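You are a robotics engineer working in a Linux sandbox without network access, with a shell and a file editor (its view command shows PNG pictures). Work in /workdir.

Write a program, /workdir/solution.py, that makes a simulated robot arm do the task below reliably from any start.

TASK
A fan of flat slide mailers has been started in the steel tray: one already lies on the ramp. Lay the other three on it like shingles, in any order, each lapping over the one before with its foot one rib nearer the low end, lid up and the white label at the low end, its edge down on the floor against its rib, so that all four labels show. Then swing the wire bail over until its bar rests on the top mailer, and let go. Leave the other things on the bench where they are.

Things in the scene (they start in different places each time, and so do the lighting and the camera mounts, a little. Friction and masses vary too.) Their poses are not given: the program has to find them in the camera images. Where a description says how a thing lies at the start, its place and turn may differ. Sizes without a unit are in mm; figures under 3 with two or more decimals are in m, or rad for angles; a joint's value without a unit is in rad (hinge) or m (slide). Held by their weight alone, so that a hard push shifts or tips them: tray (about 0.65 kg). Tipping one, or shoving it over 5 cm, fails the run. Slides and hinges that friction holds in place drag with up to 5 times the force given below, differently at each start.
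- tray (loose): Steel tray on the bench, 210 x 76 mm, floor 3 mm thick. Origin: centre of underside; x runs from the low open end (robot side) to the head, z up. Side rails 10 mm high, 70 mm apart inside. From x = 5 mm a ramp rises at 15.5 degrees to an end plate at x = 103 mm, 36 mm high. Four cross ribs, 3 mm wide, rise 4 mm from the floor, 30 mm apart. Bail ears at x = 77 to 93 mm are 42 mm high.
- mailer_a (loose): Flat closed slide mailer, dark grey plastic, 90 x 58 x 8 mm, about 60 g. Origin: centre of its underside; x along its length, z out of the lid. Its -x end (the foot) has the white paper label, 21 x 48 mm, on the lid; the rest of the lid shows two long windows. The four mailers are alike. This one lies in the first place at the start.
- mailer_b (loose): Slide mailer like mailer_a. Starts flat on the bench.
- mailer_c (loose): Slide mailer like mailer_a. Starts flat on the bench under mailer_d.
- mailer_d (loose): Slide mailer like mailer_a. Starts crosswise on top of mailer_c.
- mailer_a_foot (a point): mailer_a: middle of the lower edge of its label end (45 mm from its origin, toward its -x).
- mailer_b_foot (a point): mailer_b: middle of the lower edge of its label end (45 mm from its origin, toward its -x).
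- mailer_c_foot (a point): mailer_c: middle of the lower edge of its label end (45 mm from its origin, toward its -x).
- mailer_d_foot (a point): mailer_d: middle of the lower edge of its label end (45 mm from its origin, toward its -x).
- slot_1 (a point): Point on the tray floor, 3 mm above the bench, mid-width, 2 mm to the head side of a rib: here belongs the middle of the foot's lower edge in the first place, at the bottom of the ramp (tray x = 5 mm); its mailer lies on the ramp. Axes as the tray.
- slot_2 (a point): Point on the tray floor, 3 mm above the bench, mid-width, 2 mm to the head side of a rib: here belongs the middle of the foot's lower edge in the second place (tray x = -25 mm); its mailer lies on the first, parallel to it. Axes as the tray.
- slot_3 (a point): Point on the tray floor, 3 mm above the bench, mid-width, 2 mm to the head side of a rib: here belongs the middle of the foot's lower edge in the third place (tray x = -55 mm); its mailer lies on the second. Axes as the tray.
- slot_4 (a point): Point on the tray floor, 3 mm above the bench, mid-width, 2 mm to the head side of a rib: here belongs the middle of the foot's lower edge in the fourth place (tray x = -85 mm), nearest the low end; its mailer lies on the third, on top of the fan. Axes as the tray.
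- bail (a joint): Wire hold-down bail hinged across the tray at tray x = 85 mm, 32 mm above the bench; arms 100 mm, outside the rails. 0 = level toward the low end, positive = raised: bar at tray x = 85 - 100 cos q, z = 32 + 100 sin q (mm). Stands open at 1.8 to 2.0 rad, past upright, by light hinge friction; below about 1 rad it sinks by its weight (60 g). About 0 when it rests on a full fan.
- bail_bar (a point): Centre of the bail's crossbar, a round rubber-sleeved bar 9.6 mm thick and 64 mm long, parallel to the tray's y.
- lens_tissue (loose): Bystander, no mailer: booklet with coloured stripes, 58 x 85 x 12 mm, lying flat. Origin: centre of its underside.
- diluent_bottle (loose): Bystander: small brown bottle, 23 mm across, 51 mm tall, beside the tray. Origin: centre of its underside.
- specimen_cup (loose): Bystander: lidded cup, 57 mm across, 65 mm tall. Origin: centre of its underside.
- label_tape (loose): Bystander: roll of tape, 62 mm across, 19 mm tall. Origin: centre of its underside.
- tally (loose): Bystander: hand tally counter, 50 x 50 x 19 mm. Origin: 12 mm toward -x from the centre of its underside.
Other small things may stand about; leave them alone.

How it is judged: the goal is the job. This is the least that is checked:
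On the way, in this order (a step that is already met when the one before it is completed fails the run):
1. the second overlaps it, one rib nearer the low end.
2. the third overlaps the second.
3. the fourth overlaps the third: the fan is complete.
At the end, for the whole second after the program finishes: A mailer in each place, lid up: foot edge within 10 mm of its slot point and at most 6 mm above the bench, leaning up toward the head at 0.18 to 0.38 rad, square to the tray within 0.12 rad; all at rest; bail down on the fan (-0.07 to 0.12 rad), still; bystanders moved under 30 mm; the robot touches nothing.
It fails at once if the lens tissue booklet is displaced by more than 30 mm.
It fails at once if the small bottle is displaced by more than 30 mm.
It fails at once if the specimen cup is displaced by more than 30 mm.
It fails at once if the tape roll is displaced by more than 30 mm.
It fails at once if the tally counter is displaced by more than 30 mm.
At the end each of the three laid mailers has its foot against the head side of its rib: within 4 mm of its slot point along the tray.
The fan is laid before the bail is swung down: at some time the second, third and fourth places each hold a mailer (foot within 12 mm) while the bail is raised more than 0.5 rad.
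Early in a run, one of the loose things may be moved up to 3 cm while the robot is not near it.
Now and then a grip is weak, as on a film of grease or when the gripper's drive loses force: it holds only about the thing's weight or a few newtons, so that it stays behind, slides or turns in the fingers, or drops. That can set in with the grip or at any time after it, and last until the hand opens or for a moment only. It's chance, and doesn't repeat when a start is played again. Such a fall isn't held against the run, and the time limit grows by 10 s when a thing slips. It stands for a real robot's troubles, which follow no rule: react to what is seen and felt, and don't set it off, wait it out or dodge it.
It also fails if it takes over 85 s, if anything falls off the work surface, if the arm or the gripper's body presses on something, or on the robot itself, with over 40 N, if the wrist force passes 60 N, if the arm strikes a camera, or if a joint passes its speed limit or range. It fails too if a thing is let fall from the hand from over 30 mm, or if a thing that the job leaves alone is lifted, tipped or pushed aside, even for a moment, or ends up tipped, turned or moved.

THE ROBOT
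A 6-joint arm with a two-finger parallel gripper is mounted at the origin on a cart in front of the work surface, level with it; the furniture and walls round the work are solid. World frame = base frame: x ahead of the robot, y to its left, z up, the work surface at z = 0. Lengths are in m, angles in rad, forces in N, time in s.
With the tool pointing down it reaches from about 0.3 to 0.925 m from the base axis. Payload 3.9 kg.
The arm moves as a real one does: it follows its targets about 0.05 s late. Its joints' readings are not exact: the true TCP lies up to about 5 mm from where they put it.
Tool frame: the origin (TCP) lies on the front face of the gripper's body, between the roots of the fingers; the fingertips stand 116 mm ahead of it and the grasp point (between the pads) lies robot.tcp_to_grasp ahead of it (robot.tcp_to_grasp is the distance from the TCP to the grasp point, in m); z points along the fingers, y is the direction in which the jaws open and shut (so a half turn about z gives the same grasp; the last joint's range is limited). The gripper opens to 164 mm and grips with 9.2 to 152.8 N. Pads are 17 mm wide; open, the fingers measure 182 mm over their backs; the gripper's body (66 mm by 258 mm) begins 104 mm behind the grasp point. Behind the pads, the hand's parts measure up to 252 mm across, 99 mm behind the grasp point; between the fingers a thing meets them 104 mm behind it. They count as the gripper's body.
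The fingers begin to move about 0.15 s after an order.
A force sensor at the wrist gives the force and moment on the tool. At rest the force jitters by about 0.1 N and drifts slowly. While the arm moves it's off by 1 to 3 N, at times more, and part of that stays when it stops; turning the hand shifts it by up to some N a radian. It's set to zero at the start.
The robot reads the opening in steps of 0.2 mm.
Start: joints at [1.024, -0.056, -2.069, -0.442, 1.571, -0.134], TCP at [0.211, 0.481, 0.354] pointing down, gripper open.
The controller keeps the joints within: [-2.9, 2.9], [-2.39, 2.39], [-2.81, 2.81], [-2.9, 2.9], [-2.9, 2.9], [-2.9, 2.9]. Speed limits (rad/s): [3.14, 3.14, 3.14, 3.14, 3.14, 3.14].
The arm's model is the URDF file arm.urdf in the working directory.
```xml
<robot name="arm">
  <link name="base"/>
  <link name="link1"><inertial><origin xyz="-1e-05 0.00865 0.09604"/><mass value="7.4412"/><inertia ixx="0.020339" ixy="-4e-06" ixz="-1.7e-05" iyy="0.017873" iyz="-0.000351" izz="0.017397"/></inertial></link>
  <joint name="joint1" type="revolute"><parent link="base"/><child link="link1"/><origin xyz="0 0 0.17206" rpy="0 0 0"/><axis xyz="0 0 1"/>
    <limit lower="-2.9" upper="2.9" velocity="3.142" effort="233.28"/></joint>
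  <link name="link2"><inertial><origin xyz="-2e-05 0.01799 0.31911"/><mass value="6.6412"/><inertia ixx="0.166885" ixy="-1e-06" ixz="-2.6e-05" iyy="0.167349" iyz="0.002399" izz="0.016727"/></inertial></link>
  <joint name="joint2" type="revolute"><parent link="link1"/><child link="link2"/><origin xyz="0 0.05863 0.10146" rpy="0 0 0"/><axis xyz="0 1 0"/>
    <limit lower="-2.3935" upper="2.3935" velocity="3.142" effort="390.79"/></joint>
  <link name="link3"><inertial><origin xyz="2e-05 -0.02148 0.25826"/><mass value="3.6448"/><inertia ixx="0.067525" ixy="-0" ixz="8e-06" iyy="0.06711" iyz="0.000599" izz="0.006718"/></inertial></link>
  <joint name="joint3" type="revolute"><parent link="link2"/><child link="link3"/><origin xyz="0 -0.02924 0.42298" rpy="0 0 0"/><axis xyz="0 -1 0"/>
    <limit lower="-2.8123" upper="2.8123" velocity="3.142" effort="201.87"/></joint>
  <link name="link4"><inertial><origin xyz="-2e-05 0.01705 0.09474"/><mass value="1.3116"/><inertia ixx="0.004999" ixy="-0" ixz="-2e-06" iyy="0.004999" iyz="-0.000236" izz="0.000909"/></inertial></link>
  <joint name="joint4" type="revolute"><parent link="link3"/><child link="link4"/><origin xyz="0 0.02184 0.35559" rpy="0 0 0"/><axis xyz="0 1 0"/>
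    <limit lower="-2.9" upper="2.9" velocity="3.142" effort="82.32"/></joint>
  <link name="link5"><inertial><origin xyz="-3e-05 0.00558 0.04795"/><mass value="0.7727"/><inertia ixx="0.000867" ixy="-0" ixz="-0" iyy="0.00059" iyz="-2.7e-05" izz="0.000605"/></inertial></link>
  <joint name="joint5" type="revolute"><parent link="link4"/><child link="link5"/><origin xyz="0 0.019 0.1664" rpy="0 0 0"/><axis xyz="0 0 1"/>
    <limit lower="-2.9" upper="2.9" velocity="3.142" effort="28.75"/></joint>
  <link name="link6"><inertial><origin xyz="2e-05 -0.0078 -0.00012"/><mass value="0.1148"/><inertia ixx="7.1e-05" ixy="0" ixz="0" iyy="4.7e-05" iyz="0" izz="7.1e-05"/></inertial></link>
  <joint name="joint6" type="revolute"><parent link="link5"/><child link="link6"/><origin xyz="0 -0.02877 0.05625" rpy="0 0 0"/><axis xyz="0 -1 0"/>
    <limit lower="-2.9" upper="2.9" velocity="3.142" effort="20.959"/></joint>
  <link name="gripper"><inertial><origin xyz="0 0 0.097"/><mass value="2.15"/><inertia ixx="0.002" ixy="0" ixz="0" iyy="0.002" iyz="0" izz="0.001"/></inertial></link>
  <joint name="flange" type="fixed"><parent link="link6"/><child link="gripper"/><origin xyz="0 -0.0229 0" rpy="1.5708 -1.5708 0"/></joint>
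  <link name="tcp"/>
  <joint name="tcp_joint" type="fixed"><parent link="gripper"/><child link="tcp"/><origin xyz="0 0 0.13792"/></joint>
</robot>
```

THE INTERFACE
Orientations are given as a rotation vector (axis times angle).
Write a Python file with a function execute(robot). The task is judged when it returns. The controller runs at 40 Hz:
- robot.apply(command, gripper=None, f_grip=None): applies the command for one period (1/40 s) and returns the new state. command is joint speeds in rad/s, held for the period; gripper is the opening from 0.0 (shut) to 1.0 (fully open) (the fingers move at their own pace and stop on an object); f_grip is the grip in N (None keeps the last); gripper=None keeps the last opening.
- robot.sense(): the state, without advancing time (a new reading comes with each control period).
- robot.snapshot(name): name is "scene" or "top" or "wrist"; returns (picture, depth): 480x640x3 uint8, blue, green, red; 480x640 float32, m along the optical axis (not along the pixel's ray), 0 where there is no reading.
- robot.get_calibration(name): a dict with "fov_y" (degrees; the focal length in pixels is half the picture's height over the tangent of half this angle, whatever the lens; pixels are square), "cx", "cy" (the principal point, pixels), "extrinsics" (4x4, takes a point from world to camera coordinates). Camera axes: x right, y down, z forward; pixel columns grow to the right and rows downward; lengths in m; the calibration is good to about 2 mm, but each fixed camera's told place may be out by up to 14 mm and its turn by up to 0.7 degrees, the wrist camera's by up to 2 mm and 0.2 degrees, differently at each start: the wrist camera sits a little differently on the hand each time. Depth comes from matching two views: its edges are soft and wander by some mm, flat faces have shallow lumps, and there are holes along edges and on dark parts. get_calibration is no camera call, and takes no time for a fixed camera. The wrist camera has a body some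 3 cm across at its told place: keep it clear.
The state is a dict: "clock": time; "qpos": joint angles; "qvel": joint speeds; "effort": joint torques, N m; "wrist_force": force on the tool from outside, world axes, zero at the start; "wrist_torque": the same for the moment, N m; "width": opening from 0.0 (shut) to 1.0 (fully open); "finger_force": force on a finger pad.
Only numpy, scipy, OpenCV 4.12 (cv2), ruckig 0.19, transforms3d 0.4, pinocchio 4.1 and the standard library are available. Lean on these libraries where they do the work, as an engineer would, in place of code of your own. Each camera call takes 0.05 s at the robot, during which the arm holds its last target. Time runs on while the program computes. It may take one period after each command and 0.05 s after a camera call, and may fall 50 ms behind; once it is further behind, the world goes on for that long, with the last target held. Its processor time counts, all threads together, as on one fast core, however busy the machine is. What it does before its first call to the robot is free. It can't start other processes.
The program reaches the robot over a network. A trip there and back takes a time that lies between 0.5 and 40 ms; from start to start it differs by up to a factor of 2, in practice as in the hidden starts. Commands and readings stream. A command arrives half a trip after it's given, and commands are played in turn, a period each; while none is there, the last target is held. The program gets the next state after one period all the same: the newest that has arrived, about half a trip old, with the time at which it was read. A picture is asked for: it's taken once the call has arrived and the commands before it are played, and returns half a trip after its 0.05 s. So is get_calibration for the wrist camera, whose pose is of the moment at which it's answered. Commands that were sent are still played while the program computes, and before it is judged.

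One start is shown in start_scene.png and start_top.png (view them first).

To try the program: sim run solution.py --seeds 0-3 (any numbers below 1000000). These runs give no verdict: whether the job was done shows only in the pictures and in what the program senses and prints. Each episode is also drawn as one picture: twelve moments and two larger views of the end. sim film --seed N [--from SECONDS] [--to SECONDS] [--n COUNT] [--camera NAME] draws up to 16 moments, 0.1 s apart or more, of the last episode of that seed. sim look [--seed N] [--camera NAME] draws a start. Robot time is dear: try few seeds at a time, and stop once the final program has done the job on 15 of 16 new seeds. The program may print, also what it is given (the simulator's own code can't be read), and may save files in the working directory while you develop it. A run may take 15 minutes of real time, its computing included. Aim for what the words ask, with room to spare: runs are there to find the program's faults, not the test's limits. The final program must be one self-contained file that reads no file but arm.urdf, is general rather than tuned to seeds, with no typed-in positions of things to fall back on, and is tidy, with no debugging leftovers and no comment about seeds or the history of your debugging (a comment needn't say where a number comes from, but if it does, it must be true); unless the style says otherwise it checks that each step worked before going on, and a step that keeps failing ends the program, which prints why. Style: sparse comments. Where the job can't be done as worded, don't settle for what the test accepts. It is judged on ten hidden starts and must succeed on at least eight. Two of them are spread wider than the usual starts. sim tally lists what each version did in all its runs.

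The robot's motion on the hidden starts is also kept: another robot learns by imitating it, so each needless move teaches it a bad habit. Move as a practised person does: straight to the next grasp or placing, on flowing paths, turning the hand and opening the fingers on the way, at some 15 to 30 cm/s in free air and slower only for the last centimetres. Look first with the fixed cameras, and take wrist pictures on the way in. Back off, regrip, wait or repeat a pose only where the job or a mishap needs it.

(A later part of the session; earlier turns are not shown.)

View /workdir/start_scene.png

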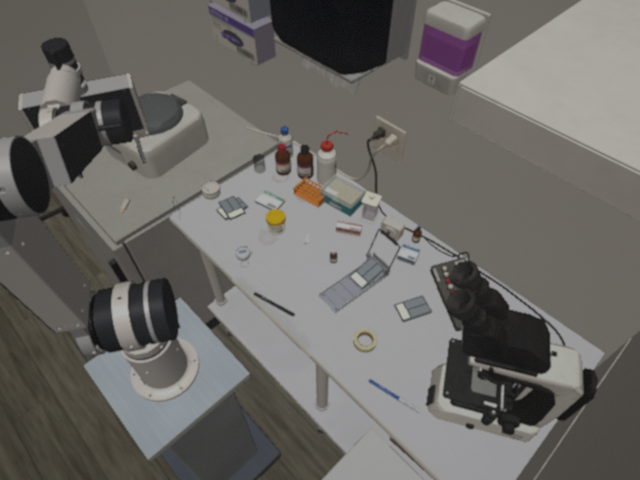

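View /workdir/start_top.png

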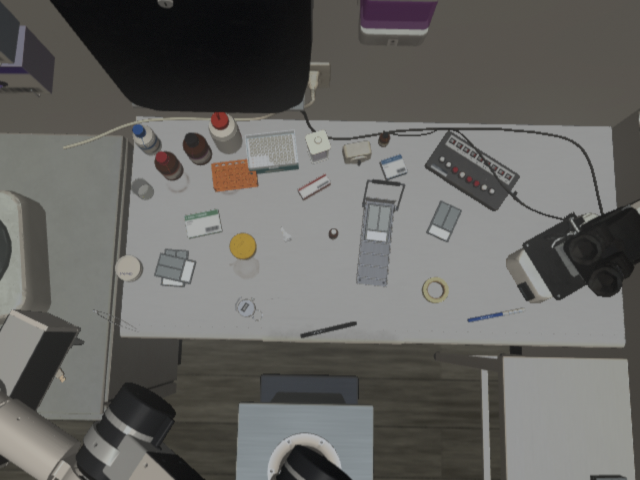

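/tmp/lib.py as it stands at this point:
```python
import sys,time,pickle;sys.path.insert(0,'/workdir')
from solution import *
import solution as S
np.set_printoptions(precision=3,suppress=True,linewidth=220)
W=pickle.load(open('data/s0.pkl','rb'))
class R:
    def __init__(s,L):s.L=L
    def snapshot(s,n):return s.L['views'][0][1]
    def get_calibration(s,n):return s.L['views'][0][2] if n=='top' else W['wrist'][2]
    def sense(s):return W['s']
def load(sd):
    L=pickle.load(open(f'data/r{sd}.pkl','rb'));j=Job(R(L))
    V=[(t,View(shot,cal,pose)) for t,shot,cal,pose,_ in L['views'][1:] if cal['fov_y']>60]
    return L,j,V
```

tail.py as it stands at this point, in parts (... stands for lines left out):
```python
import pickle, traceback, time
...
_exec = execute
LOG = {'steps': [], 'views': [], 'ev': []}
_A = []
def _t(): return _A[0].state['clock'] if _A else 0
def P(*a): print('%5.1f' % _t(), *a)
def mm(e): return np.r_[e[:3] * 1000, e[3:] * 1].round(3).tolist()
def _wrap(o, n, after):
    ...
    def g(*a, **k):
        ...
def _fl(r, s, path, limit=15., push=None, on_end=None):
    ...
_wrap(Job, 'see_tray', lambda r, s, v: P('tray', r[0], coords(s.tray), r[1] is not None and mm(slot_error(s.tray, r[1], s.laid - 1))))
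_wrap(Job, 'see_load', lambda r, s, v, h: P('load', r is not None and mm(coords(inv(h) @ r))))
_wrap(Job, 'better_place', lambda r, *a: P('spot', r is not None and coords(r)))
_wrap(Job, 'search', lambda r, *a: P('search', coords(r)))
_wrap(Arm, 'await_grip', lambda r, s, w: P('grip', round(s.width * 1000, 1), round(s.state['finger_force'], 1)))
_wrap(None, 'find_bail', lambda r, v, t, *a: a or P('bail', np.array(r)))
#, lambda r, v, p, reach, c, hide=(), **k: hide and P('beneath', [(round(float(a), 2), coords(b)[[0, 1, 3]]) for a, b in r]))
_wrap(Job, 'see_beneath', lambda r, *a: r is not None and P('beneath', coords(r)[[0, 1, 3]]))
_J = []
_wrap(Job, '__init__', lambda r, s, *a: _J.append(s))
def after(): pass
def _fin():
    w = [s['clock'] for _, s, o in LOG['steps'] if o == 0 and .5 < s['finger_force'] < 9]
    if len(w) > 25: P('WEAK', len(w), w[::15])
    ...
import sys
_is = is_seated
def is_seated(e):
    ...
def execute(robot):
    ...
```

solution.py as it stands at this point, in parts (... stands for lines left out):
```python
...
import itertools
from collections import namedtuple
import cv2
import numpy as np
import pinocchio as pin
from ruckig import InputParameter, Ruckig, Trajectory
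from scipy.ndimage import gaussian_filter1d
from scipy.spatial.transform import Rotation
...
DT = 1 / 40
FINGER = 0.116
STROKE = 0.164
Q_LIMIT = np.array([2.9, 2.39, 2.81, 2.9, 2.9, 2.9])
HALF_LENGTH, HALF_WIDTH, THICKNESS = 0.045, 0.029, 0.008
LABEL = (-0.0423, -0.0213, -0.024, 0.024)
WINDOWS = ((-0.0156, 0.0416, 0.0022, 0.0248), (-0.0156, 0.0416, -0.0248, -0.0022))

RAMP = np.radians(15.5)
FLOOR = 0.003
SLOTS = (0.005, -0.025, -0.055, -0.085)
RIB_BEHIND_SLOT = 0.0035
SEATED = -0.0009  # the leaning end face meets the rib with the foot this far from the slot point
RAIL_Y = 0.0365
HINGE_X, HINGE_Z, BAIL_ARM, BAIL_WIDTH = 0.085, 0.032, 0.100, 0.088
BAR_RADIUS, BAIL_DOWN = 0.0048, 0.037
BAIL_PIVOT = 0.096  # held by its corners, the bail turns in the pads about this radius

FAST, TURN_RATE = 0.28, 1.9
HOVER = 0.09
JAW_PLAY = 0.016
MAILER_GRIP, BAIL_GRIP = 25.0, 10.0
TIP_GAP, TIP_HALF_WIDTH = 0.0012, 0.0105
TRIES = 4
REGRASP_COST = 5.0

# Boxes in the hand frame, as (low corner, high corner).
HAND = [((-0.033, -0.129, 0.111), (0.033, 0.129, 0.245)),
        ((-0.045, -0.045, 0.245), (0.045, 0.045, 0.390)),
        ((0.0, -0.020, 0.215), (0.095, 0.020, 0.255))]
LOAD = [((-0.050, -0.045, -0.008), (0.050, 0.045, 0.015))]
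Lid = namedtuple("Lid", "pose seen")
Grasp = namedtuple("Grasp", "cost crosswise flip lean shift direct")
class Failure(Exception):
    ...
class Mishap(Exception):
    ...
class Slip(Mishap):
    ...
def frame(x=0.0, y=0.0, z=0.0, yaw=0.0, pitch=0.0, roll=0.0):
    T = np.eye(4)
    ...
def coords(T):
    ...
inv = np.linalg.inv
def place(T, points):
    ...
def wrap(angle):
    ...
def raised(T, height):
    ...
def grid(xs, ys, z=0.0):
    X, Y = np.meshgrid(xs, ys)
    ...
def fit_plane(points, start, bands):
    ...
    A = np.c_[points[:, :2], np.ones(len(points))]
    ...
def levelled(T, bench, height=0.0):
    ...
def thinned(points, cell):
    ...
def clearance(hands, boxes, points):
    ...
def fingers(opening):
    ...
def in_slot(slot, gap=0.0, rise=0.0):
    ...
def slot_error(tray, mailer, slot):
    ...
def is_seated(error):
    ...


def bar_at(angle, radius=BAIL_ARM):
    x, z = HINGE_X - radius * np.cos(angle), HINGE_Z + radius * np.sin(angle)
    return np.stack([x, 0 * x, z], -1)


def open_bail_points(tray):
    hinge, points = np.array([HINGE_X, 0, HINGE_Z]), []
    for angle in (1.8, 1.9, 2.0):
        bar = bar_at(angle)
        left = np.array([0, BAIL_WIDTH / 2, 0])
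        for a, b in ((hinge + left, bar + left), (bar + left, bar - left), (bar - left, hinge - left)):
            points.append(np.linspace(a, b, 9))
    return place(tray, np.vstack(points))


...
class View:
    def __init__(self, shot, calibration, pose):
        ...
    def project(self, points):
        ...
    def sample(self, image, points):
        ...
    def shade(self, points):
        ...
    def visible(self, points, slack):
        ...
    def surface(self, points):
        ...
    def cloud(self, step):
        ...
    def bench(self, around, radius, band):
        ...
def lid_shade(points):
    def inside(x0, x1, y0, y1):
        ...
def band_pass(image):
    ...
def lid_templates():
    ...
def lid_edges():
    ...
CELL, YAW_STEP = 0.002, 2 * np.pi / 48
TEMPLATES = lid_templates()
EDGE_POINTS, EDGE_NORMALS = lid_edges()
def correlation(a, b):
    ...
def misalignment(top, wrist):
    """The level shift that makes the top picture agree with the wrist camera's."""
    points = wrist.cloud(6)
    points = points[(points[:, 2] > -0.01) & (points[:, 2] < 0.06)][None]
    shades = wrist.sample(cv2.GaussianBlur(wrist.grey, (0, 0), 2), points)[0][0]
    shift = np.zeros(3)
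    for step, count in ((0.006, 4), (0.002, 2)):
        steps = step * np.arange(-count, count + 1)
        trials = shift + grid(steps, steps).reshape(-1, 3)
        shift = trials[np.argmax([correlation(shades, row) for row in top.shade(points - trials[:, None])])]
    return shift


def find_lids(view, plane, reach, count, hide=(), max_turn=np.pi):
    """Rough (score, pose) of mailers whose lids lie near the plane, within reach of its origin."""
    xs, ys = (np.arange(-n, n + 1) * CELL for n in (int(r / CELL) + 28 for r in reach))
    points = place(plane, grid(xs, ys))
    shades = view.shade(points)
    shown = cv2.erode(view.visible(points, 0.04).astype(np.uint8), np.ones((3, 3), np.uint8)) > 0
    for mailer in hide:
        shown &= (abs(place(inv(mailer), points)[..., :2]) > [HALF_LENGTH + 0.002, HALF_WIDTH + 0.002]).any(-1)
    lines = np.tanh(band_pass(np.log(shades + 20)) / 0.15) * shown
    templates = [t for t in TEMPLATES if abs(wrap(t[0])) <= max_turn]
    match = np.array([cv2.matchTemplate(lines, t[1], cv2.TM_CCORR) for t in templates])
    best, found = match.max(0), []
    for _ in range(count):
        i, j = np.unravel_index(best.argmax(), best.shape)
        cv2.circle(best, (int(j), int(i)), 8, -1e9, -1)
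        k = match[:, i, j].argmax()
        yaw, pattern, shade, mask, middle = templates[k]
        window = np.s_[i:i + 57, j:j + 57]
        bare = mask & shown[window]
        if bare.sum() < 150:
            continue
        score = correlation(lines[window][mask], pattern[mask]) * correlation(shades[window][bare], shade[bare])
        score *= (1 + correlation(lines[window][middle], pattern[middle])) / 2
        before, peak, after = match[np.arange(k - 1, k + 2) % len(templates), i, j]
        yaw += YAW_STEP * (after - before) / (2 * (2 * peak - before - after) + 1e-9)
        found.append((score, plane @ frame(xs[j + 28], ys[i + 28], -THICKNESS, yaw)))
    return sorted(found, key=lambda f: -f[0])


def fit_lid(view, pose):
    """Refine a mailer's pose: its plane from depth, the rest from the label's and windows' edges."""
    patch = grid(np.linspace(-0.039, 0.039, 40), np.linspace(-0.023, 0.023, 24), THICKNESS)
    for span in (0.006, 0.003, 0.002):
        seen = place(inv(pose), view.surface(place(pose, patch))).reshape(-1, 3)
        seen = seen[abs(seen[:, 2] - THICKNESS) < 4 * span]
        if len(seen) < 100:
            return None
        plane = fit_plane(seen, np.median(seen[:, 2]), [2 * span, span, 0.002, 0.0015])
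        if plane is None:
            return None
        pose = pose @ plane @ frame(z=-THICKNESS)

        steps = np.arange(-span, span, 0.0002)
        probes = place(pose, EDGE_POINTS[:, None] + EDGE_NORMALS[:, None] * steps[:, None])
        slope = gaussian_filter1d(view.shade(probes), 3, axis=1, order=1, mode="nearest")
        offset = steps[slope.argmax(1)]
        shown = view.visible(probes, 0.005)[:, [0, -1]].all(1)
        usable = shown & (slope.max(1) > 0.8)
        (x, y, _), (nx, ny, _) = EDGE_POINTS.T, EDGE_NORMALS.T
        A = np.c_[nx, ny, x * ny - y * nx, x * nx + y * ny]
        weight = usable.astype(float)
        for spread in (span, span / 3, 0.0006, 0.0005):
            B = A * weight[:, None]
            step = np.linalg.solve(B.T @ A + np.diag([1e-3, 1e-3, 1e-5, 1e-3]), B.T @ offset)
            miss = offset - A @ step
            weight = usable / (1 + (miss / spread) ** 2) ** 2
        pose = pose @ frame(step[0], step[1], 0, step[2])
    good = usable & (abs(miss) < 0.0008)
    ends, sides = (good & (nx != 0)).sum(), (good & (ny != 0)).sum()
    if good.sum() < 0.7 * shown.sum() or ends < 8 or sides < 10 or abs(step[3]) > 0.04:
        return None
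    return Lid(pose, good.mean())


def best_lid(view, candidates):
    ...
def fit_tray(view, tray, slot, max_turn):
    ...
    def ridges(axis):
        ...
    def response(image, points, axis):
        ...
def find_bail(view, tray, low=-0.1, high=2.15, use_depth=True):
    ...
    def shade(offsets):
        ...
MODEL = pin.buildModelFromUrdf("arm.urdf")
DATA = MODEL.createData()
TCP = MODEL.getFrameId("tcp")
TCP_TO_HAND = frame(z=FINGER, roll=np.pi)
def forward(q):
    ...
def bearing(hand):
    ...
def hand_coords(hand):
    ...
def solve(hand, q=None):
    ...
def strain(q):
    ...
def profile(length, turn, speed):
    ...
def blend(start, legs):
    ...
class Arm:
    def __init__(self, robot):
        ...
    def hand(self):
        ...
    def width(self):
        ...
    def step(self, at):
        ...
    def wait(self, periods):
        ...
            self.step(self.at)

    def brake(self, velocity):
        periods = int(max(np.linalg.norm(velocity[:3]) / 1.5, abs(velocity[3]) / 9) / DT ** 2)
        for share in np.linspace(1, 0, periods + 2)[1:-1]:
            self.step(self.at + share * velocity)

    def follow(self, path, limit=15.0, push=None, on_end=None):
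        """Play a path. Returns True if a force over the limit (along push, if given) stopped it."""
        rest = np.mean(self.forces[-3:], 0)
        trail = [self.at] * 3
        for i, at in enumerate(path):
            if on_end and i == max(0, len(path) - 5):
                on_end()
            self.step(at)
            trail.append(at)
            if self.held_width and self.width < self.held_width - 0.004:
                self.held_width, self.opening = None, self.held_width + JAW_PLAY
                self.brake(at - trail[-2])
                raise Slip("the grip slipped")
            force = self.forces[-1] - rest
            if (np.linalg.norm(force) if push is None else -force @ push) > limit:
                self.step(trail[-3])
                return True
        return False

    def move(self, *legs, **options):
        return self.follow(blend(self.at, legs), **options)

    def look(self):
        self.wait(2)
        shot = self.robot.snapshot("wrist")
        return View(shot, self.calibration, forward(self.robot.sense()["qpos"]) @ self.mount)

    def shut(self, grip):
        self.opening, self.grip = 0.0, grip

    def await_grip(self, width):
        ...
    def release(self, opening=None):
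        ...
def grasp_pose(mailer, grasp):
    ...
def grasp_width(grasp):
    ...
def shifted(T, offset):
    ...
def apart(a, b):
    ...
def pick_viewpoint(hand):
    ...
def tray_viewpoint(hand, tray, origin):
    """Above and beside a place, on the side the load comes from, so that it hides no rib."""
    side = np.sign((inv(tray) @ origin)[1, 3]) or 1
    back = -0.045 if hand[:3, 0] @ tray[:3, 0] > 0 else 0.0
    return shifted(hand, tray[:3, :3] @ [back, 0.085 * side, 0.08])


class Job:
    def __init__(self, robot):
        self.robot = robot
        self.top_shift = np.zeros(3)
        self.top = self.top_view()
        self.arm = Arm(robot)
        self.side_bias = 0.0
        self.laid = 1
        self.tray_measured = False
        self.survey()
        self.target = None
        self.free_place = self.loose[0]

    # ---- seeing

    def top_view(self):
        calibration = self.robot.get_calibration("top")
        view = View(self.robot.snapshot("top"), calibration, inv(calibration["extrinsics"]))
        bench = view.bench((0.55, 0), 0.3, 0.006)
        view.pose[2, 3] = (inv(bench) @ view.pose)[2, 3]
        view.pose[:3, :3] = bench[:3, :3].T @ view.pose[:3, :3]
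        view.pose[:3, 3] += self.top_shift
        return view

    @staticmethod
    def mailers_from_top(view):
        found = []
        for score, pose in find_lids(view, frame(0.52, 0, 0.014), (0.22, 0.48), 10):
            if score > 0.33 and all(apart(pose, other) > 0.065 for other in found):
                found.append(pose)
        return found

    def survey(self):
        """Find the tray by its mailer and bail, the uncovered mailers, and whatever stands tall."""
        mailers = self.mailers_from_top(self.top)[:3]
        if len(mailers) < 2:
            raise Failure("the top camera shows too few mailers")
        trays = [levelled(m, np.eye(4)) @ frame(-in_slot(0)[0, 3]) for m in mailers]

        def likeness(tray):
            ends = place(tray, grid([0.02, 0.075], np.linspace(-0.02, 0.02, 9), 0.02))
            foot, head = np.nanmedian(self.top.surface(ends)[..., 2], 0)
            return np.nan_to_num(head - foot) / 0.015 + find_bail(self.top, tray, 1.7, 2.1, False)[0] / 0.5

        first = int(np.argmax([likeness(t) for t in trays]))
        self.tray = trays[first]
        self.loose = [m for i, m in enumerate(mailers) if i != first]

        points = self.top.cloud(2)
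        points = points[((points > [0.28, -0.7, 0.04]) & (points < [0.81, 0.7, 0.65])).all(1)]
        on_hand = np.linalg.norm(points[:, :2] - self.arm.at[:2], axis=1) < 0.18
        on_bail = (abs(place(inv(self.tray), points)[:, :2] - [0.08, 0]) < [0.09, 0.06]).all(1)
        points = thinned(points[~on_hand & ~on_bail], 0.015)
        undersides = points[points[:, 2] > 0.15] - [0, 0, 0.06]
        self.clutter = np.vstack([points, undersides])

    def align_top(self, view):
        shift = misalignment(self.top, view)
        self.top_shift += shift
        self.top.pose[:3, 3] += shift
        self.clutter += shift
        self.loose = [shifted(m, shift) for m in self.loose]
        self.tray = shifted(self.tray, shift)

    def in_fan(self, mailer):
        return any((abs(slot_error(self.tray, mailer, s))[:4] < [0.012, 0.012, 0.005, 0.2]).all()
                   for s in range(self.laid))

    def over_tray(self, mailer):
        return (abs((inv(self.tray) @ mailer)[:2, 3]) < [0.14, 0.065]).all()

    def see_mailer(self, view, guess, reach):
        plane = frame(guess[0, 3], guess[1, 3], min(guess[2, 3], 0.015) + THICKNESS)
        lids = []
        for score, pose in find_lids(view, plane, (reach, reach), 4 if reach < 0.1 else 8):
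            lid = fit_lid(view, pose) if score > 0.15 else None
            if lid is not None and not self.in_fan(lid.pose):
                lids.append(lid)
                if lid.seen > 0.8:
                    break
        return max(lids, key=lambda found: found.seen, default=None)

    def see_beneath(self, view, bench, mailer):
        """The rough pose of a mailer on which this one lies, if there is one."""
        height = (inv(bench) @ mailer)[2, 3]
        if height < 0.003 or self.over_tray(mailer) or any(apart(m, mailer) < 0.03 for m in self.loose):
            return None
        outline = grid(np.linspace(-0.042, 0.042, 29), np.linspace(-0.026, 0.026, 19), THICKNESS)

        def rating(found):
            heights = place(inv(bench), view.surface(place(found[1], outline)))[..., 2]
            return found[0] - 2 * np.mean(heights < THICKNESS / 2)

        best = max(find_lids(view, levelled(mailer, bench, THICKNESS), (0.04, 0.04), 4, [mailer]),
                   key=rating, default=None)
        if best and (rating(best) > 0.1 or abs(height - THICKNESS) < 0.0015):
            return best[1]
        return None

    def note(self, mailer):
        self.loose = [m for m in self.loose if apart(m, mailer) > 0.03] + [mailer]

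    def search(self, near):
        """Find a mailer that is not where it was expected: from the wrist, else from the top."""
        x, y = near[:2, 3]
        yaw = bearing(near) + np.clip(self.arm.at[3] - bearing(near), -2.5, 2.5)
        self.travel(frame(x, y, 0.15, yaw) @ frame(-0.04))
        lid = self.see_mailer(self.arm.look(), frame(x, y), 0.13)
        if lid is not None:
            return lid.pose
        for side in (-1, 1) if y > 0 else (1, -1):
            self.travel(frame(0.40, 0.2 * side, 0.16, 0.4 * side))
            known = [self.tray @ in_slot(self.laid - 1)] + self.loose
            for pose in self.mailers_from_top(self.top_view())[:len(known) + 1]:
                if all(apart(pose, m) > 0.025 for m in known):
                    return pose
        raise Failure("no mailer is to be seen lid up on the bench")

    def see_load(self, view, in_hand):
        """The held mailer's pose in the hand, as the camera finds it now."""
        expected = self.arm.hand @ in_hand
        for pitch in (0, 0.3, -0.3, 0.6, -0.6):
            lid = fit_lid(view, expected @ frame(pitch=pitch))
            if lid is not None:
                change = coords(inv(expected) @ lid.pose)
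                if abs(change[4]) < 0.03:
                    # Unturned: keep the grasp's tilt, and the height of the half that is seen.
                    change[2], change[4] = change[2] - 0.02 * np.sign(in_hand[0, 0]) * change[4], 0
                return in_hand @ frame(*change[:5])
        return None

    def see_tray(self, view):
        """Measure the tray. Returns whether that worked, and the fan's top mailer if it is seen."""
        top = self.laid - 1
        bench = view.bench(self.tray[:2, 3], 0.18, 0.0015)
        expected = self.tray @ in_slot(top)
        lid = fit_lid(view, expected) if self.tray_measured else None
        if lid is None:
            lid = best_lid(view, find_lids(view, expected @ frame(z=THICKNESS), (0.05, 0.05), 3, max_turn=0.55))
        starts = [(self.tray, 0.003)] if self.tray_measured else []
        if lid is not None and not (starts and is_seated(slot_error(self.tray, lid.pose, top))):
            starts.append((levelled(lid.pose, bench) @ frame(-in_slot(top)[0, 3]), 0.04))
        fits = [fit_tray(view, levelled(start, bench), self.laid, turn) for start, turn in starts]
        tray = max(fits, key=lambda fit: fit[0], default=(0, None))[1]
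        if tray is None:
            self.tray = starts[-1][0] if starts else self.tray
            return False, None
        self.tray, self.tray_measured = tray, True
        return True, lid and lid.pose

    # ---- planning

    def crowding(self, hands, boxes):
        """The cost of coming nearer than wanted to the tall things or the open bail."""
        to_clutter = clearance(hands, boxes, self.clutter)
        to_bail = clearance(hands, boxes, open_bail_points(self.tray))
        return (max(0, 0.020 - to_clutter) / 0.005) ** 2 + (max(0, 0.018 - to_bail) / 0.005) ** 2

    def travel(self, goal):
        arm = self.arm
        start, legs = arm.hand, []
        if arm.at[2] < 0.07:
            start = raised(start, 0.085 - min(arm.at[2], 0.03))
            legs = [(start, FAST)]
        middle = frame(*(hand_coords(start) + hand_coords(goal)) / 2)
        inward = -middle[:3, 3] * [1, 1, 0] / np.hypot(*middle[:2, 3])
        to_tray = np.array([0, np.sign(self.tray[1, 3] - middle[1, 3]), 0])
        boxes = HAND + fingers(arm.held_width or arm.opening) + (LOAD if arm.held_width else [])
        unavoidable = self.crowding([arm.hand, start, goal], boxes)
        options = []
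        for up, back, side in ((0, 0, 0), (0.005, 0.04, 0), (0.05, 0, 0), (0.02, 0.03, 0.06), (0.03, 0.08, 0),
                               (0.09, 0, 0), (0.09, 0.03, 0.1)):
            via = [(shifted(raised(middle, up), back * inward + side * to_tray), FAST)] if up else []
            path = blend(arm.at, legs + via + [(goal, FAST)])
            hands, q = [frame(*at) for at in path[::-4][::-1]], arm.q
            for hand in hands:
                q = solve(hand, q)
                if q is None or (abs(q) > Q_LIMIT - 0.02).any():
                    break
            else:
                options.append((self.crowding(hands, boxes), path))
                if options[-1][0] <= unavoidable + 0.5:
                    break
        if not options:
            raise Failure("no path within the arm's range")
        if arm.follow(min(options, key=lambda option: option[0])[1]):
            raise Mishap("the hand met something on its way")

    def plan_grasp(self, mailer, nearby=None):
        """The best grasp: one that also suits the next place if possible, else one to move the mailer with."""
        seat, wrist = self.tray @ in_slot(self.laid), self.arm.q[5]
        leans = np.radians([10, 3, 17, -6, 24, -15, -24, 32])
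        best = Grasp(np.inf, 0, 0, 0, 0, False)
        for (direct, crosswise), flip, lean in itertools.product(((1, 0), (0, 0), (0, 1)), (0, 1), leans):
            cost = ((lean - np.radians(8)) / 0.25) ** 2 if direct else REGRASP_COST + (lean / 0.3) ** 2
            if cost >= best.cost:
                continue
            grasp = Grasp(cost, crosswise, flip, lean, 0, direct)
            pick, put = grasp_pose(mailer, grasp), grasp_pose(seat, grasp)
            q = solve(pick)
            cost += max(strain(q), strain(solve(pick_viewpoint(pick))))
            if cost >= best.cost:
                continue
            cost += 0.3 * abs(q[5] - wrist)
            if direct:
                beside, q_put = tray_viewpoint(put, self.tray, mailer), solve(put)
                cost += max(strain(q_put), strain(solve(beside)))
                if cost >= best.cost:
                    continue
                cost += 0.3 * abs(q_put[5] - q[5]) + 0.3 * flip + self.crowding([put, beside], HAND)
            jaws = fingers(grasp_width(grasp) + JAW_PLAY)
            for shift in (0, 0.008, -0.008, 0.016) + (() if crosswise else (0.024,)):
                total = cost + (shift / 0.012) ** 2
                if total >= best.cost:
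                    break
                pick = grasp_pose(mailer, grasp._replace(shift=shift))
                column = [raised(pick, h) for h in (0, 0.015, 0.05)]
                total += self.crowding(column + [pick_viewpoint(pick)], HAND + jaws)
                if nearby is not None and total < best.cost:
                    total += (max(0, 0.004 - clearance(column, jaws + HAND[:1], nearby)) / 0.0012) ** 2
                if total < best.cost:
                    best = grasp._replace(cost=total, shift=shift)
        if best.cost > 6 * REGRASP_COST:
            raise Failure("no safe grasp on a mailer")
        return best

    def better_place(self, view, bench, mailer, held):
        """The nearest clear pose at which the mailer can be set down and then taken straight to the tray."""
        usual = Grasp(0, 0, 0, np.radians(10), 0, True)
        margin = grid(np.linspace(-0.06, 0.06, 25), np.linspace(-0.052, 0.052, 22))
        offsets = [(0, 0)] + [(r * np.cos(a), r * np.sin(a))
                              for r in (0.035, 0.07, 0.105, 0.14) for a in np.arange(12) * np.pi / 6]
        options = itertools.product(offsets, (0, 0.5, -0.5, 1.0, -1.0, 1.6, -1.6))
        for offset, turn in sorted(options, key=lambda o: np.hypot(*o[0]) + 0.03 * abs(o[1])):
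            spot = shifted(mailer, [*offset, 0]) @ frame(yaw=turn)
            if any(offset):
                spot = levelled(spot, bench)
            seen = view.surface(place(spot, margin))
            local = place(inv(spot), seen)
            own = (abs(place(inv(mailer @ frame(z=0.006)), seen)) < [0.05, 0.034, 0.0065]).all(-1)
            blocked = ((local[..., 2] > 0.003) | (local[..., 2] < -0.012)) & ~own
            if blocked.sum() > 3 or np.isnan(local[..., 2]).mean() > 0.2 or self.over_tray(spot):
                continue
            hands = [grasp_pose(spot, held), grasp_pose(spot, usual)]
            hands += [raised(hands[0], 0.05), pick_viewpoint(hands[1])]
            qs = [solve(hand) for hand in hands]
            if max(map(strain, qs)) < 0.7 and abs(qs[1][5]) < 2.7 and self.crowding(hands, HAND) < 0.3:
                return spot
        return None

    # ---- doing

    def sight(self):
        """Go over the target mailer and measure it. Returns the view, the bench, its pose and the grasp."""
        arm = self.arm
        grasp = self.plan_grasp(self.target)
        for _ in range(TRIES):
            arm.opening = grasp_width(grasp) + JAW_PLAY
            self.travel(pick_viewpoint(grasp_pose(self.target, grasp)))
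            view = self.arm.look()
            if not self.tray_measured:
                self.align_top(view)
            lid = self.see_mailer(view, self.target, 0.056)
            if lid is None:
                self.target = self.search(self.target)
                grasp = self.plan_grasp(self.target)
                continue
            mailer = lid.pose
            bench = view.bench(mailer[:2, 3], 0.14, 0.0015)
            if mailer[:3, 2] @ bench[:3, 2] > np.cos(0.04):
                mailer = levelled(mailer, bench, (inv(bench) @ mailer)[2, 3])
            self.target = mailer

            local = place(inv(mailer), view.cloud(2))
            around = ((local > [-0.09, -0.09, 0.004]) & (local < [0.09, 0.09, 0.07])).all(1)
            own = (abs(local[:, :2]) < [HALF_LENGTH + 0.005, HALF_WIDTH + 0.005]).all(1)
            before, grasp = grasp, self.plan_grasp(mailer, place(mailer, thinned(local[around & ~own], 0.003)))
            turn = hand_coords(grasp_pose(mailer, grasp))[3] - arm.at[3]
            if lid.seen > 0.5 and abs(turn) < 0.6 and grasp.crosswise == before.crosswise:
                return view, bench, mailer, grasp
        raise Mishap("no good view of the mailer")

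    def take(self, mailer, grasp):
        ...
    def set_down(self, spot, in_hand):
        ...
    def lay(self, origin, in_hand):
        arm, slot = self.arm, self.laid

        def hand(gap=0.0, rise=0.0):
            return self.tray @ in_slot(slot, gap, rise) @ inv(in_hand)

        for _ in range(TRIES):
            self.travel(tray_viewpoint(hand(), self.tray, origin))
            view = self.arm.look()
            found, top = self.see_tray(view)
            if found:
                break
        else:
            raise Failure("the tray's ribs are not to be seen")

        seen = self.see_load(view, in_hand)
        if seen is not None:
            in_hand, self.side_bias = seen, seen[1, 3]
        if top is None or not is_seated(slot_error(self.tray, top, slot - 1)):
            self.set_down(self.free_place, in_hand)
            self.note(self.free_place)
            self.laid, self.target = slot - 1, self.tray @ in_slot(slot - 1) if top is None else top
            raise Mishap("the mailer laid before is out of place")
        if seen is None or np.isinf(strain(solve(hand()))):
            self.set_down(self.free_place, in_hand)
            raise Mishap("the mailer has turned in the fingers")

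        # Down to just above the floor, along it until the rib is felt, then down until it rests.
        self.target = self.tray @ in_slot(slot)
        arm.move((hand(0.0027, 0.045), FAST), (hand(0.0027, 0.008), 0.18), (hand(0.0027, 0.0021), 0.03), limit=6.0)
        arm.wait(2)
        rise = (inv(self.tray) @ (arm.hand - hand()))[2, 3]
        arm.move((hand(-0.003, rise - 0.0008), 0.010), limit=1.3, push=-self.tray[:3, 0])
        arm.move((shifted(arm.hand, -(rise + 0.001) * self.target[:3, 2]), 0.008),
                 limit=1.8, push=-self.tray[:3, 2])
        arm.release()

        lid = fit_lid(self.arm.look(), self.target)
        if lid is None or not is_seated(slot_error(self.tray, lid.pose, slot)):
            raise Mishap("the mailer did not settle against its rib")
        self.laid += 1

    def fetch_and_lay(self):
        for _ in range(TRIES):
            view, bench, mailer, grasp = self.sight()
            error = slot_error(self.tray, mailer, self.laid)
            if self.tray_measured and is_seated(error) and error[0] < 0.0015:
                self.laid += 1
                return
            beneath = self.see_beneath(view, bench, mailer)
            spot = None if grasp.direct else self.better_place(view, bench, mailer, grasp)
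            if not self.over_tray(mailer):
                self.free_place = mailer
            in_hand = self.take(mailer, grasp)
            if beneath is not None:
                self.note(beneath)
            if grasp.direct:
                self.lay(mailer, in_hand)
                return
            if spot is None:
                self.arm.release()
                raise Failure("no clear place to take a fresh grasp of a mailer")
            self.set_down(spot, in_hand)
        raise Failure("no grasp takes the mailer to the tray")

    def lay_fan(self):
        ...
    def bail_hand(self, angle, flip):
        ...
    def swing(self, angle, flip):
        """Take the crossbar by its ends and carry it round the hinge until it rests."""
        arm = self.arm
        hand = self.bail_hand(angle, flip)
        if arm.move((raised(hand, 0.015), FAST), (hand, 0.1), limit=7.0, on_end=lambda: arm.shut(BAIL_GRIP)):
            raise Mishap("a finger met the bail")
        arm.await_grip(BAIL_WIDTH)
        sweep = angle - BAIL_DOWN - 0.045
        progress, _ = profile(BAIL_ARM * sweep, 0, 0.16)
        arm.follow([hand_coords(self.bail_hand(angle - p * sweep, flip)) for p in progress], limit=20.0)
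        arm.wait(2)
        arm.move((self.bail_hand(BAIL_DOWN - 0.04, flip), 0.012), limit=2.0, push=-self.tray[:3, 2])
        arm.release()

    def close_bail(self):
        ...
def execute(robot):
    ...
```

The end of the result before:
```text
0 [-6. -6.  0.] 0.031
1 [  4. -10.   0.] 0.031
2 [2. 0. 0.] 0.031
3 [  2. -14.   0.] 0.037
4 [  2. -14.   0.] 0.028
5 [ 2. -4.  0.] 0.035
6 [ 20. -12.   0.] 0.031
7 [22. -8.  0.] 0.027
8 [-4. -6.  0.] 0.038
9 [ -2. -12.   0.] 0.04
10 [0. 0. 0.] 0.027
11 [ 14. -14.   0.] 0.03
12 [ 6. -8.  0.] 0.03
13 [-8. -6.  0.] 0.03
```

```bash
cd /workdir; python3 - <<'E'
s=open('solution.py').read()
def R(a,b):
    global s
    assert a in s,a
    s=s.replace(a,b)
def B(a,b,c):
    global s
    i=s.index(a);j=s.index(b,i);s=s[:i]+c+s[j:]
R("((0.006, 4), (0.002, 2))","((0.006, 5), (0.002, 2))")
R("count, hide=(), max_turn","count, max_turn")
B("    for mailer in hide:","    lines = np.tanh","")
R('''def fit_lid(''','''def find_covered(view, bench, cover):
    """Rough pose of a mailer under the cover, or None: outline from depth, label end from the picture."""
    plane = levelled(cover, bench, THICKNESS)
    axis = np.arange(-48, 49) * CELL
    local = grid(axis, axis)
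    height = place(inv(bench), view.surface(place(plane, local)))[..., 2]
    bare = (abs(local[..., :2]) > [HALF_LENGTH + 0.003, HALF_WIDTH + 0.003]).any(-1) & (height < THICKNESS + 0.003)
    evidence = (bare * np.where(height > THICKNESS / 2, 1, -1)).astype(np.float32)
    match = np.array([cv2.matchTemplate(evidence, t[3].astype(np.float32), cv2.TM_CCORR) for t in TEMPLATES[:24]])
    k, i, j = np.unravel_index(match.argmax(), match.shape)
    if match.max() < 60:
        return None
    label = grid(np.linspace(-0.039, -0.024, 8), np.linspace(-0.021, 0.021, 20), THICKNESS)
    middle = np.mean([np.median(view.shade(place(cover, label * [end, 1, 1]))) for end in (1, -1)])

    def whiteness(pose):
        points = place(pose, label)
        shown = (abs(place(inv(cover), points)[..., :2]) > [HALF_LENGTH + 0.002, HALF_WIDTH + 0.002]).any(-1)
        return np.sign(view.shade(points) - middle)[shown].sum()

    return max((plane @ frame(axis[j + 28], axis[i + 28], -THICKNESS, k * YAW_STEP + half) for half in (0, np.pi)),
               key=whiteness)


def open_bench(top):
    """(x, y) of places on the bench with nothing near them in the top picture."""
    cell = 0.0025
    points = grid(np.arange(0.24, 0.80, cell), np.arange(-0.5, 0.5, cell))
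    height = top.surface(points)[..., 2]
    taken = (abs(band_pass(np.log(top.shade(points) + 20))) > 0.04) | (abs(height) > 0.015)
    room = cv2.distanceTransform(np.pad(~taken, 1).astype(np.uint8), cv2.DIST_L2, 5)[1:-1, 1:-1] * cell
    return points[::8, ::8, :2][room[::8, ::8] > 0.068]


def fit_lid(''')
B("    def see_beneath","    def note(",'''    def see_nearby(self, view, mailer):
        """Points round the mailer that rise above its underside, without the hand's own."""
        points, hand = view.cloud(2), self.arm.hand
        eye, own = (inv(hand) @ view.pose)[:3, 3], place(inv(hand), points)
        x, y = (eye + (own - eye) * eye[2] / (eye[2] - own[:, 2:]))[:, :2].T
        on_hand = (x < -0.008) | ((x < 0.018) & (abs(y) > self.arm.width / 2 - 0.007))
        local = place(inv(mailer), np.vstack([points[~on_hand], rail_points(self.tray)]))
        around = ((local > [-0.09, -0.09, 0.004]) & (local < [0.09, 0.09, 0.075])).all(1)
        on_mailer = (abs(local[:, :2]) < [HALF_LENGTH + 0.006, HALF_WIDTH + 0.006]).all(1)
        return place(mailer, thinned(local[around & ~on_mailer], 0.003))

''')
R('''def open_bail_points''','''def rail_points(tray):
    return place(tray, grid(np.linspace(-0.105, 0.105, 71), [-RAIL_Y, RAIL_Y], RAIL_HEIGHT).reshape(-1, 3))


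def open_bail_points''')
R("RAIL_Y = 0.0365","RAIL_Y, RAIL_HEIGHT = 0.0365, 0.010")
B("\n            local = place(inv(mailer), view.cloud(2))","            turn = hand_coords","            before, grasp = grasp, self.plan_grasp(mailer, self.see_nearby(view, mailer))\n")
R("REGRASP_COST + (lean / 0.3) ** 2","REGRASP_COST + (lean / 0.3) ** 2 - 0.5 * crosswise")
R("            cost = ((lean - np.radians(8)) / 0.25) ** 2 if direct else REGRASP_COST + (lean / 0.3) ** 2 - 0.5 * crosswise\n",
"""            cost = ((lean - np.radians(8) * direct) / 0.25) ** 2 + (0 if direct else REGRASP_COST - 0.5 * crosswise)
""")
B("    def better_place","    # ---- doing",'''    def better_place(self, view, bench, mailer, held):
        """The handiest clear pose at which to set the mailer down, to take it from there to the tray."""
        usual = Grasp(0, 0, 0, np.radians(10), 0, True)
        footprint = grid(np.linspace(-0.066, 0.066, 27), np.linspace(-0.05, 0.05, 21))

        def seen_clear(spot):
            seen = view.surface(place(spot, footprint))
            height = place(inv(spot), seen)[..., 2]
            own = (abs(place(inv(mailer @ frame(z=0.006)), seen)) < [0.05, 0.034, 0.0065]).all(-1)
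            blocked = ((height > 0.003) | (height < -0.012)) & ~own
            return blocked.sum() <= 3 and np.isnan(height).mean() < 0.2

        near = [r * np.array([np.cos(a), np.sin(a)]) for r in (0.035, 0.07, 0.105) for a in np.arange(8) * np.pi / 4]
        far = open_bench(self.top_view()) - mailer[:2, 3]
        places = [(np.zeros(2), True)] + [(offset, True) for offset in near] + [(offset, False) for offset in far]
        options = []
        for (offset, check), turn in itertools.product(places, (0, 0.5, -0.5, 1.0, -1.0, 1.6, -1.6, 2.4, -2.4)):
            way = np.hypot(*offset) + 0.5 * np.hypot(*(mailer[:2, 3] + offset - self.tray[:2, 3]))
            options.append((way + 0.03 * abs(turn), offset, check, turn))
        for _, offset, check, turn in sorted(options, key=lambda option: option[0]):
            spot = shifted(mailer, [*offset, 0]) @ frame(yaw=turn)
            spot = levelled(spot, bench) if offset.any() else spot
            hands = [grasp_pose(spot, usual), grasp_pose(spot, held)]
            if any(abs(hand_coords(hand)[3] - bearing(hand)) > 2.7 for hand in hands):
                continue
            if self.over_tray(spot) or (check and not seen_clear(spot)):
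                continue
            hands += [pick_viewpoint(hands[0]), raised(hands[1], 0.06)]
            if self.crowding(hands, HAND) < 0.5 and all(strain(solve(hand)) < 0.7 for hand in hands):
                return spot if check else levelled(spot, frame(z=bench[2, 3]))
        raise Failure("no clear place to take a fresh grasp of a mailer")

''')
B("    def take(","    def lay(",'''    def take(self, bench, mailer, grasp):
        """Grip the mailer. Returns its pose in the hand."""
        arm = self.arm
        hand = grasp_pose(mailer, grasp) @ frame(y=-self.side_bias)
        # A mailer that lies askew or in the tray is gripped higher, to clear the bench and the rails.
        reach = arm.opening / 2 + 0.01
        tips = place(inv(bench) @ hand, grid([-TIP_HALF_WIDTH, TIP_HALF_WIDTH], [-reach, reach]))
        rails = place(inv(hand), rail_points(self.tray))
        rails = rails[(abs(rails[:, :2]) < [TIP_HALF_WIDTH, reach]).all(1), 2]
        hand = raised(hand, np.clip(TIP_GAP - min([tips[..., 2].min(), *-rails]), 0, 0.003))
        awkward = self.over_tray(mailer) or mailer[:3, 2] @ bench[:3, 2] < np.cos(0.04)
        if arm.move((raised(hand, 0.055), FAST), (raised(hand, 0.009), 0.18), (hand, 0.01 if awkward else 0.035),
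                    limit=8.0, on_end=lambda: arm.shut(MAILER_GRIP)):
            if (inv(mailer) @ arm.hand)[2, 3] > THICKNESS - 0.001:
                arm.release(grasp_width(grasp) + JAW_PLAY)
                raise Mishap("a finger met something above the mailer")
            arm.shut(MAILER_GRIP)
            arm.move((raised(arm.hand, 0.0005), 0.02))
        arm.await_grip(grasp_width(grasp))
        return inv(arm.hand) @ mailer

    def set_down(self, spot, in_hand, low_end=0):
        """Put the held mailer on the bench. If one end hangs low (-1 foot, +1 head), draw it flat on the way down."""
        arm = self.arm
        hand = spot @ inv(in_hand)
        if low_end:
            self.travel(shifted(hand, 0.03 * low_end * spot[:3, 0] + [0, 0, 0.08]))
            arm.grip = BAIL_GRIP
            legs = [(shifted(hand, 0.03 * low_end * spot[:3, 0] + [0, 0, 0.05]), FAST), (raised(hand, 0.008), 0.06)]
        elif apart(hand, arm.hand) < 0.025 and abs(hand_coords(hand)[3] - arm.at[3]) < 1.1:
            legs = [(raised(arm.hand, 0.012), 0.15), (raised(hand, 0.012), 0.15)]
        else:
            self.travel(raised(hand, 0.08))
            legs = [(raised(hand, 0.012), FAST)]
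        self.target = spot
        arm.move(*legs, (raised(hand, 0.004), 0.04), limit=20.0)
        arm.wait(2)
        arm.move((raised(hand, -0.005), 0.01), limit=2.0, push=np.array([0, 0, -1.0]))
        arm.release()

''')
B("        seen = self.see_load(view, in_hand)","        lid = fit_lid(self.arm.look()",'''        seen = self.see_load(view, in_hand)
        turned = np.inf if seen is None else coords(inv(in_hand) @ seen)[4]
        if abs(turned) > 0.15 or np.isinf(strain(solve(self.tray @ in_slot(slot) @ inv(seen)))):
            heavy_end = -1 if inv(in_hand)[0, 3] > 0 else 1
            self.set_down(self.free_place, in_hand, heavy_end if seen is None else np.sign(turned))
            raise Mishap("the mailer has turned in the fingers")
        in_hand, self.side_bias = seen, seen[1, 3]
        if top is None or not is_seated(slot_error(self.tray, top, slot - 1)):
            self.set_down(self.free_place, in_hand)
            self.note(self.free_place)
            self.laid, self.target = slot - 1, self.tray @ in_slot(slot - 1) if top is None else top
            raise Mishap("the mailer laid before is out of place")

        # Down to just above the floor, along it until the rib is felt, then down until it rests.
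        self.target, down = self.tray @ in_slot(slot), -self.tray[:3, 2]
        low = hand(0.0027, 0.0021)
        if arm.move((raised(low, 0.043), FAST), (raised(low, 0.006), 0.18), (low, 0.03), limit=7.0):
            arm.wait(4)
            arm.move((low, 0.015), limit=2.5, push=down)
        arm.wait(2)
        rise = (inv(self.tray) @ (arm.hand - hand()))[2, 3]
        if rise < 0.004:
            arm.move((hand(-0.003, rise - 0.0008), 0.010), limit=1.3, push=-self.tray[:3, 0])
            arm.move((shifted(arm.hand, -(rise + 0.001) * self.target[:3, 2]), 0.008), limit=1.8, push=down)
        arm.release()

''')
R("            beneath = self.see_beneath(view, bench, mailer)\n",'''            stacked = (inv(bench) @ mailer)[2, 3] > 0.003 and not self.over_tray(mailer)
            beneath = find_covered(view, bench, mailer) if stacked else None
''')
R("self.take(mailer, grasp)","self.take(bench, mailer, grasp)")
R("            if beneath is not None:\n","            if beneath is not None and all(apart(m, beneath) > 0.04 for m in self.loose):\n")
R("                self.note(beneath)\n","                self.loose.append(beneath)\n")
B("            if spot is None:","            self.set_down(spot, in_hand)\n        raise","")
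R("        self.survey()\n","        self.survey()\n        self.align_top(self.arm.look(settle=0))\n")
R('''    def look(self):
        self.wait(2)
''','''    def look(self, settle=2):
        self.wait(settle)
''')
R("def follow(self, path, limit=15.0","def follow(self, path, limit=22.0")
R("for p in progress], limit=20.0)","for p in progress])")
R("], limit=20.0)\n" if False else "(raised(hand, 0.004), 0.04), limit=20.0)","(raised(hand, 0.004), 0.04))")
R("MAILER_GRIP, BAIL_GRIP","MAILER_GRIP, LIGHT_GRIP");s=s.replace("BAIL_GRIP","LIGHT_GRIP")
R("        lid = fit_lid(self.arm.look(), self.target)","        lid = fit_lid(arm.look(), self.target)")
open('solution.py','w').write(s)
t=open('tail.py').read()
t=t.replace("_wrap(Job, 'see_beneath'","_wrap(None, 'find_covered'").replace("limit=15.","limit=22.")
open('tail.py','w').write(t)
E
cat > /tmp/t6.py <<'E'
from lib import *
Job.align_top=lambda s,v:None
Arm.look=lambda s,settle=0:None
for sd in range(0,15):
    L,j,V=load(sd);T=np.array([s['clock'] for _,s,_ in L['steps']]);first=True
    for t,v in V:
        at,st,o=L['steps'][np.argmin(abs(T-t))]
        if o==0 or not .07<at[2]<.13 or j.over_tray(frame(*at)):continue
        j.arm.at,j.arm.state,j.arm.q=at,st,st['qpos']
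        sh=misalignment(j.top,v);j.top.pose[:3,3]+=sh;j.clutter+=sh;j.tray=shifted(j.tray,sh);j.top_shift+=sh
        l=j.see_mailer(v,frame(*at[:2]),.056)
        if not l:print(sd,t,'none');continue
        b=v.bench(l.pose[:2,3],.14,.0015);h=(inv(b)@l.pose)[2,3];m=levelled(l.pose,b,h)
        t0=time.time();g=j.plan_grasp(m,j.see_nearby(v,m));c=find_covered(v,b,m) if h>.003 else None
        print(sd,'%.0f'%t,coords(m)[[0,1,3]],round(l.seen,2),np.array(g),'%.2fs'%(time.time()-t0),'' if c is None else coords(c)[[0,1,3]])
        if not g.direct:
            t0=time.time();print('     spot',coords(j.better_place(v,b,m,g)),round(time.time()-t0,2),len(open_bench(j.top)))
E
python3 /tmp/t6.py
```

```text
0 2 [0.428 0.311 1.738] 1.0 [0.376 0.    0.    0.175 0.    1.   ] 0.09s [0.424 0.3   0.429]
0 10 [0.561 0.225 1.121] 1.0 [0.276 0.    0.    0.175 0.    1.   ] 0.02s 
0 18 [0.42  0.301 0.472] 1.0 [0.036 0.    0.    0.175 0.    1.   ] 0.02s 
1 2 [0.575 0.351 2.149] 1.0 [0.37  0.    0.    0.175 0.    1.   ] 0.09s [0.571 0.353 0.709]
1 11 [ 0.407 -0.374 -1.838] 1.0 [ 1.443  0.     0.    -0.105  0.     1.   ] 0.03s 
1 19 [0.571 0.356 0.669] 1.0 [0.216 0.    0.    0.052 0.    1.   ] 0.02s 
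2 2 [0.596 0.316 2.726] 1.0 [0.671 0.    0.    0.175 0.    1.   ] 0.08s [0.598 0.317 1.81 ]
2 10 [ 0.467 -0.29   0.701] 0.99 [0.373 0.    0.    0.175 0.    1.   ] 0.02s 
2 19 [0.598 0.316 1.768] 0.93 [3.378 0.    0.    0.419 0.008 1.   ] 0.05s 
3 4 [ 0.448 -0.355  0.367] 1.0 [0.557 0.    0.    0.297 0.    1.   ] 0.02s 
3 11 [ 0.587 -0.343  1.296] 0.99 [0.466 0.    0.    0.175 0.    1.   ] 0.08s [ 0.587 -0.347 -0.013]
3 18 [ 0.587 -0.346 -0.028] 1.0 [4.265 0.    0.    0.419 0.008 1.   ] 0.07s 
4 4 [ 0.385 -0.313  2.153] 1.0 [4.993 1.    0.    0.052 0.    0.   ] 0.09s [ 0.391 -0.315  1.106]
     spot [ 0.385 -0.313  0.004  1.653 -0.005  0.007] 0.03 16
4 11 [ 0.384 -0.313  1.655] 0.99 [0.7   0.    0.    0.175 0.    1.   ] 0.08s [ 0.388 -0.316  1.131]
4 18 [ 0.547 -0.336 -1.623] 1.0 [0.332 0.    0.    0.175 0.    1.   ] 0.02s 
4 25 [ 0.391 -0.315  1.116] 1.0 [1.416 0.    0.    0.175 0.    1.   ] 0.02s 
4 27 [ 0.389 -0.316  1.119] 0.99 [0.526 0.    0.    0.175 0.    1.   ] 0.02s 
5 2 [ 0.438  0.312 -0.222] 0.98 [0.284 0.    0.    0.175 0.    1.   ] 0.08s [ 0.435  0.306 -1.138]
5 10 [ 0.411 -0.246  0.085] 0.85 [0.166 0.    0.    0.175 0.    1.   ] 0.02s 
5 17 [ 0.433  0.304 -1.131] 0.99 [0.538 0.    0.    0.175 0.    1.   ] 0.02s 
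5 30.7833 none
6 2 [0.545 0.382 1.575] 0.99 [0.235 0.    0.    0.175 0.    1.   ] 0.08s [0.553 0.38  0.397]
6 10 [0.44  0.191 2.063] 0.95 [0.44  0.    0.    0.175 0.    1.   ] 0.02s 
6 19 [0.552 0.379 0.414] 1.0 [0.133 0.    0.    0.175 0.    1.   ] 0.02s 
6 33.1583 none
7 4 [ 0.425 -0.378  2.895] 1.0 [1.195 0.    0.    0.297 0.    1.   ] 0.08s [ 0.43  -0.377  1.716]
7 12 [ 0.6   -0.345  0.964] 0.96 [0.42  0.    0.    0.175 0.    1.   ] 0.02s 
7 20 [ 0.431 -0.376  1.686] 0.99 [0.708 0.    0.    0.175 0.    1.   ] 0.02s 
7 32.1333 none
8 2 [ 0.436  0.241 -1.767] 0.98 [0.75  0.    0.    0.175 0.    1.   ] 0.02s 
8 10 [ 0.596 -0.345  0.568] 1.0 [0.244 0.    0.    0.175 0.    1.   ] 0.08s [ 0.6   -0.343 -0.61 ]
8 17 [ 0.6   -0.344 -0.605] 0.78 [0.132 0.    0.    0.175 0.    1.   ] 0.02s 
8 29.2333 none
9 2 [ 0.434  0.184 -0.605] 1.0 [0.361 0.    0.    0.175 0.    1.   ] 0.08s [ 0.434  0.189 -1.521]
9 10 [ 0.61  -0.257  0.324] 1.0 [0.266 0.    0.    0.052 0.    1.   ] 0.02s 
9 17 [ 0.433  0.188 -1.558] 0.99 [0.64  0.    0.    0.175 0.    1.   ] 0.02s 
10 2 [ 0.384  0.327 -0.697] 0.99 [0.38  0.    0.    0.175 0.    1.   ] 0.08s [ 0.382  0.324 -2.006]
10 11 [ 0.395 -0.39   2.78 ] 1.0 [0.802 0.    0.    0.175 0.    1.   ] 0.02s 
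10 19 [ 0.384  0.322 -2.008] 1.0 [0.786 0.    0.    0.175 0.    1.   ] 0.02s 
11 2 [ 0.371  0.258 -0.685] 1.0 [0.41  0.    0.    0.175 0.    1.   ] 0.08s [ 0.366  0.255 -1.732]
11 10 [ 0.345 -0.258  1.225] 1.0 [0.842 0.    0.    0.052 0.    1.   ] 0.02s 
11 18 [ 0.368  0.253 -1.661] 1.0 [1.817 0.    0.    0.052 0.    1.   ] 0.02s 
11 20 [ 0.367  0.256 -1.663] 0.99 [0.955 0.    0.    0.052 0.    1.   ] 0.02s 
12 4 [ 0.6   -0.275  2.911] 0.99 [4.554 1.    0.    0.052 0.    0.   ] 0.16s [ 0.606 -0.277  1.864]
     spot [ 0.495 -0.275 -0.001 -2.872 -0.006 -0.002] 0.06 30
12 12 [ 0.509 -0.328  1.909] 0.96 [0.736 0.    0.    0.175 0.    1.   ] 0.03s 
12 20 [ 0.605 -0.275  1.875] 1.0 [0.678 0.    0.    0.175 0.    1.   ] 0.03s 
12 28 [ 0.405 -0.402 -2.316] 1.0 [10.581  0.     1.    -0.419 -0.008  0.   ] 0.21s 
     spot [ 0.38  -0.3   -0.002 -2.316  0.     0.   ] 0.05 30
12 30 [ 0.403 -0.402 -2.32 ] 1.0 [10.219  0.     1.    -0.419 -0.008  0.   ] 0.17s 
     spot [ 0.403 -0.332 -0.001 -1.82   0.003 -0.012] 0.05 29
12 37 [ 0.404 -0.333 -1.819] 1.0 [0.342 0.    0.    0.175 0.    1.   ] 0.02s 
13 2 [0.387 0.241 1.686] 0.88 [0.346 0.    0.    0.175 0.    1.   ] 0.02s 
13 5 [0.393 0.25  1.642] 0.99 [0.333 0.    0.    0.175 0.    1.   ] 0.02s 
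13 13 [ 0.509  0.178 -1.659] 1.0 [0.594 0.    0.    0.175 0.    1.   ] 0.08s [ 0.503  0.175 -2.576]
13 21 [ 0.502  0.177 -2.628] 1.0 [0.907 0.    0.    0.175 0.    1.   ] 0.02s 
14 2 [0.503 0.307 0.078] 1.0 [0.342 0.    0.    0.175 0.    1.   ] 0.02s 
14 10 [ 0.503 -0.393  3.062] 1.0 [ 4.677  1.     1.    -0.105  0.     0.   ] 0.22s [ 0.503 -0.385  2.146]
     spot [ 0.6   -0.1   -0.003  2.062 -0.     0.   ] 0.08 29
```

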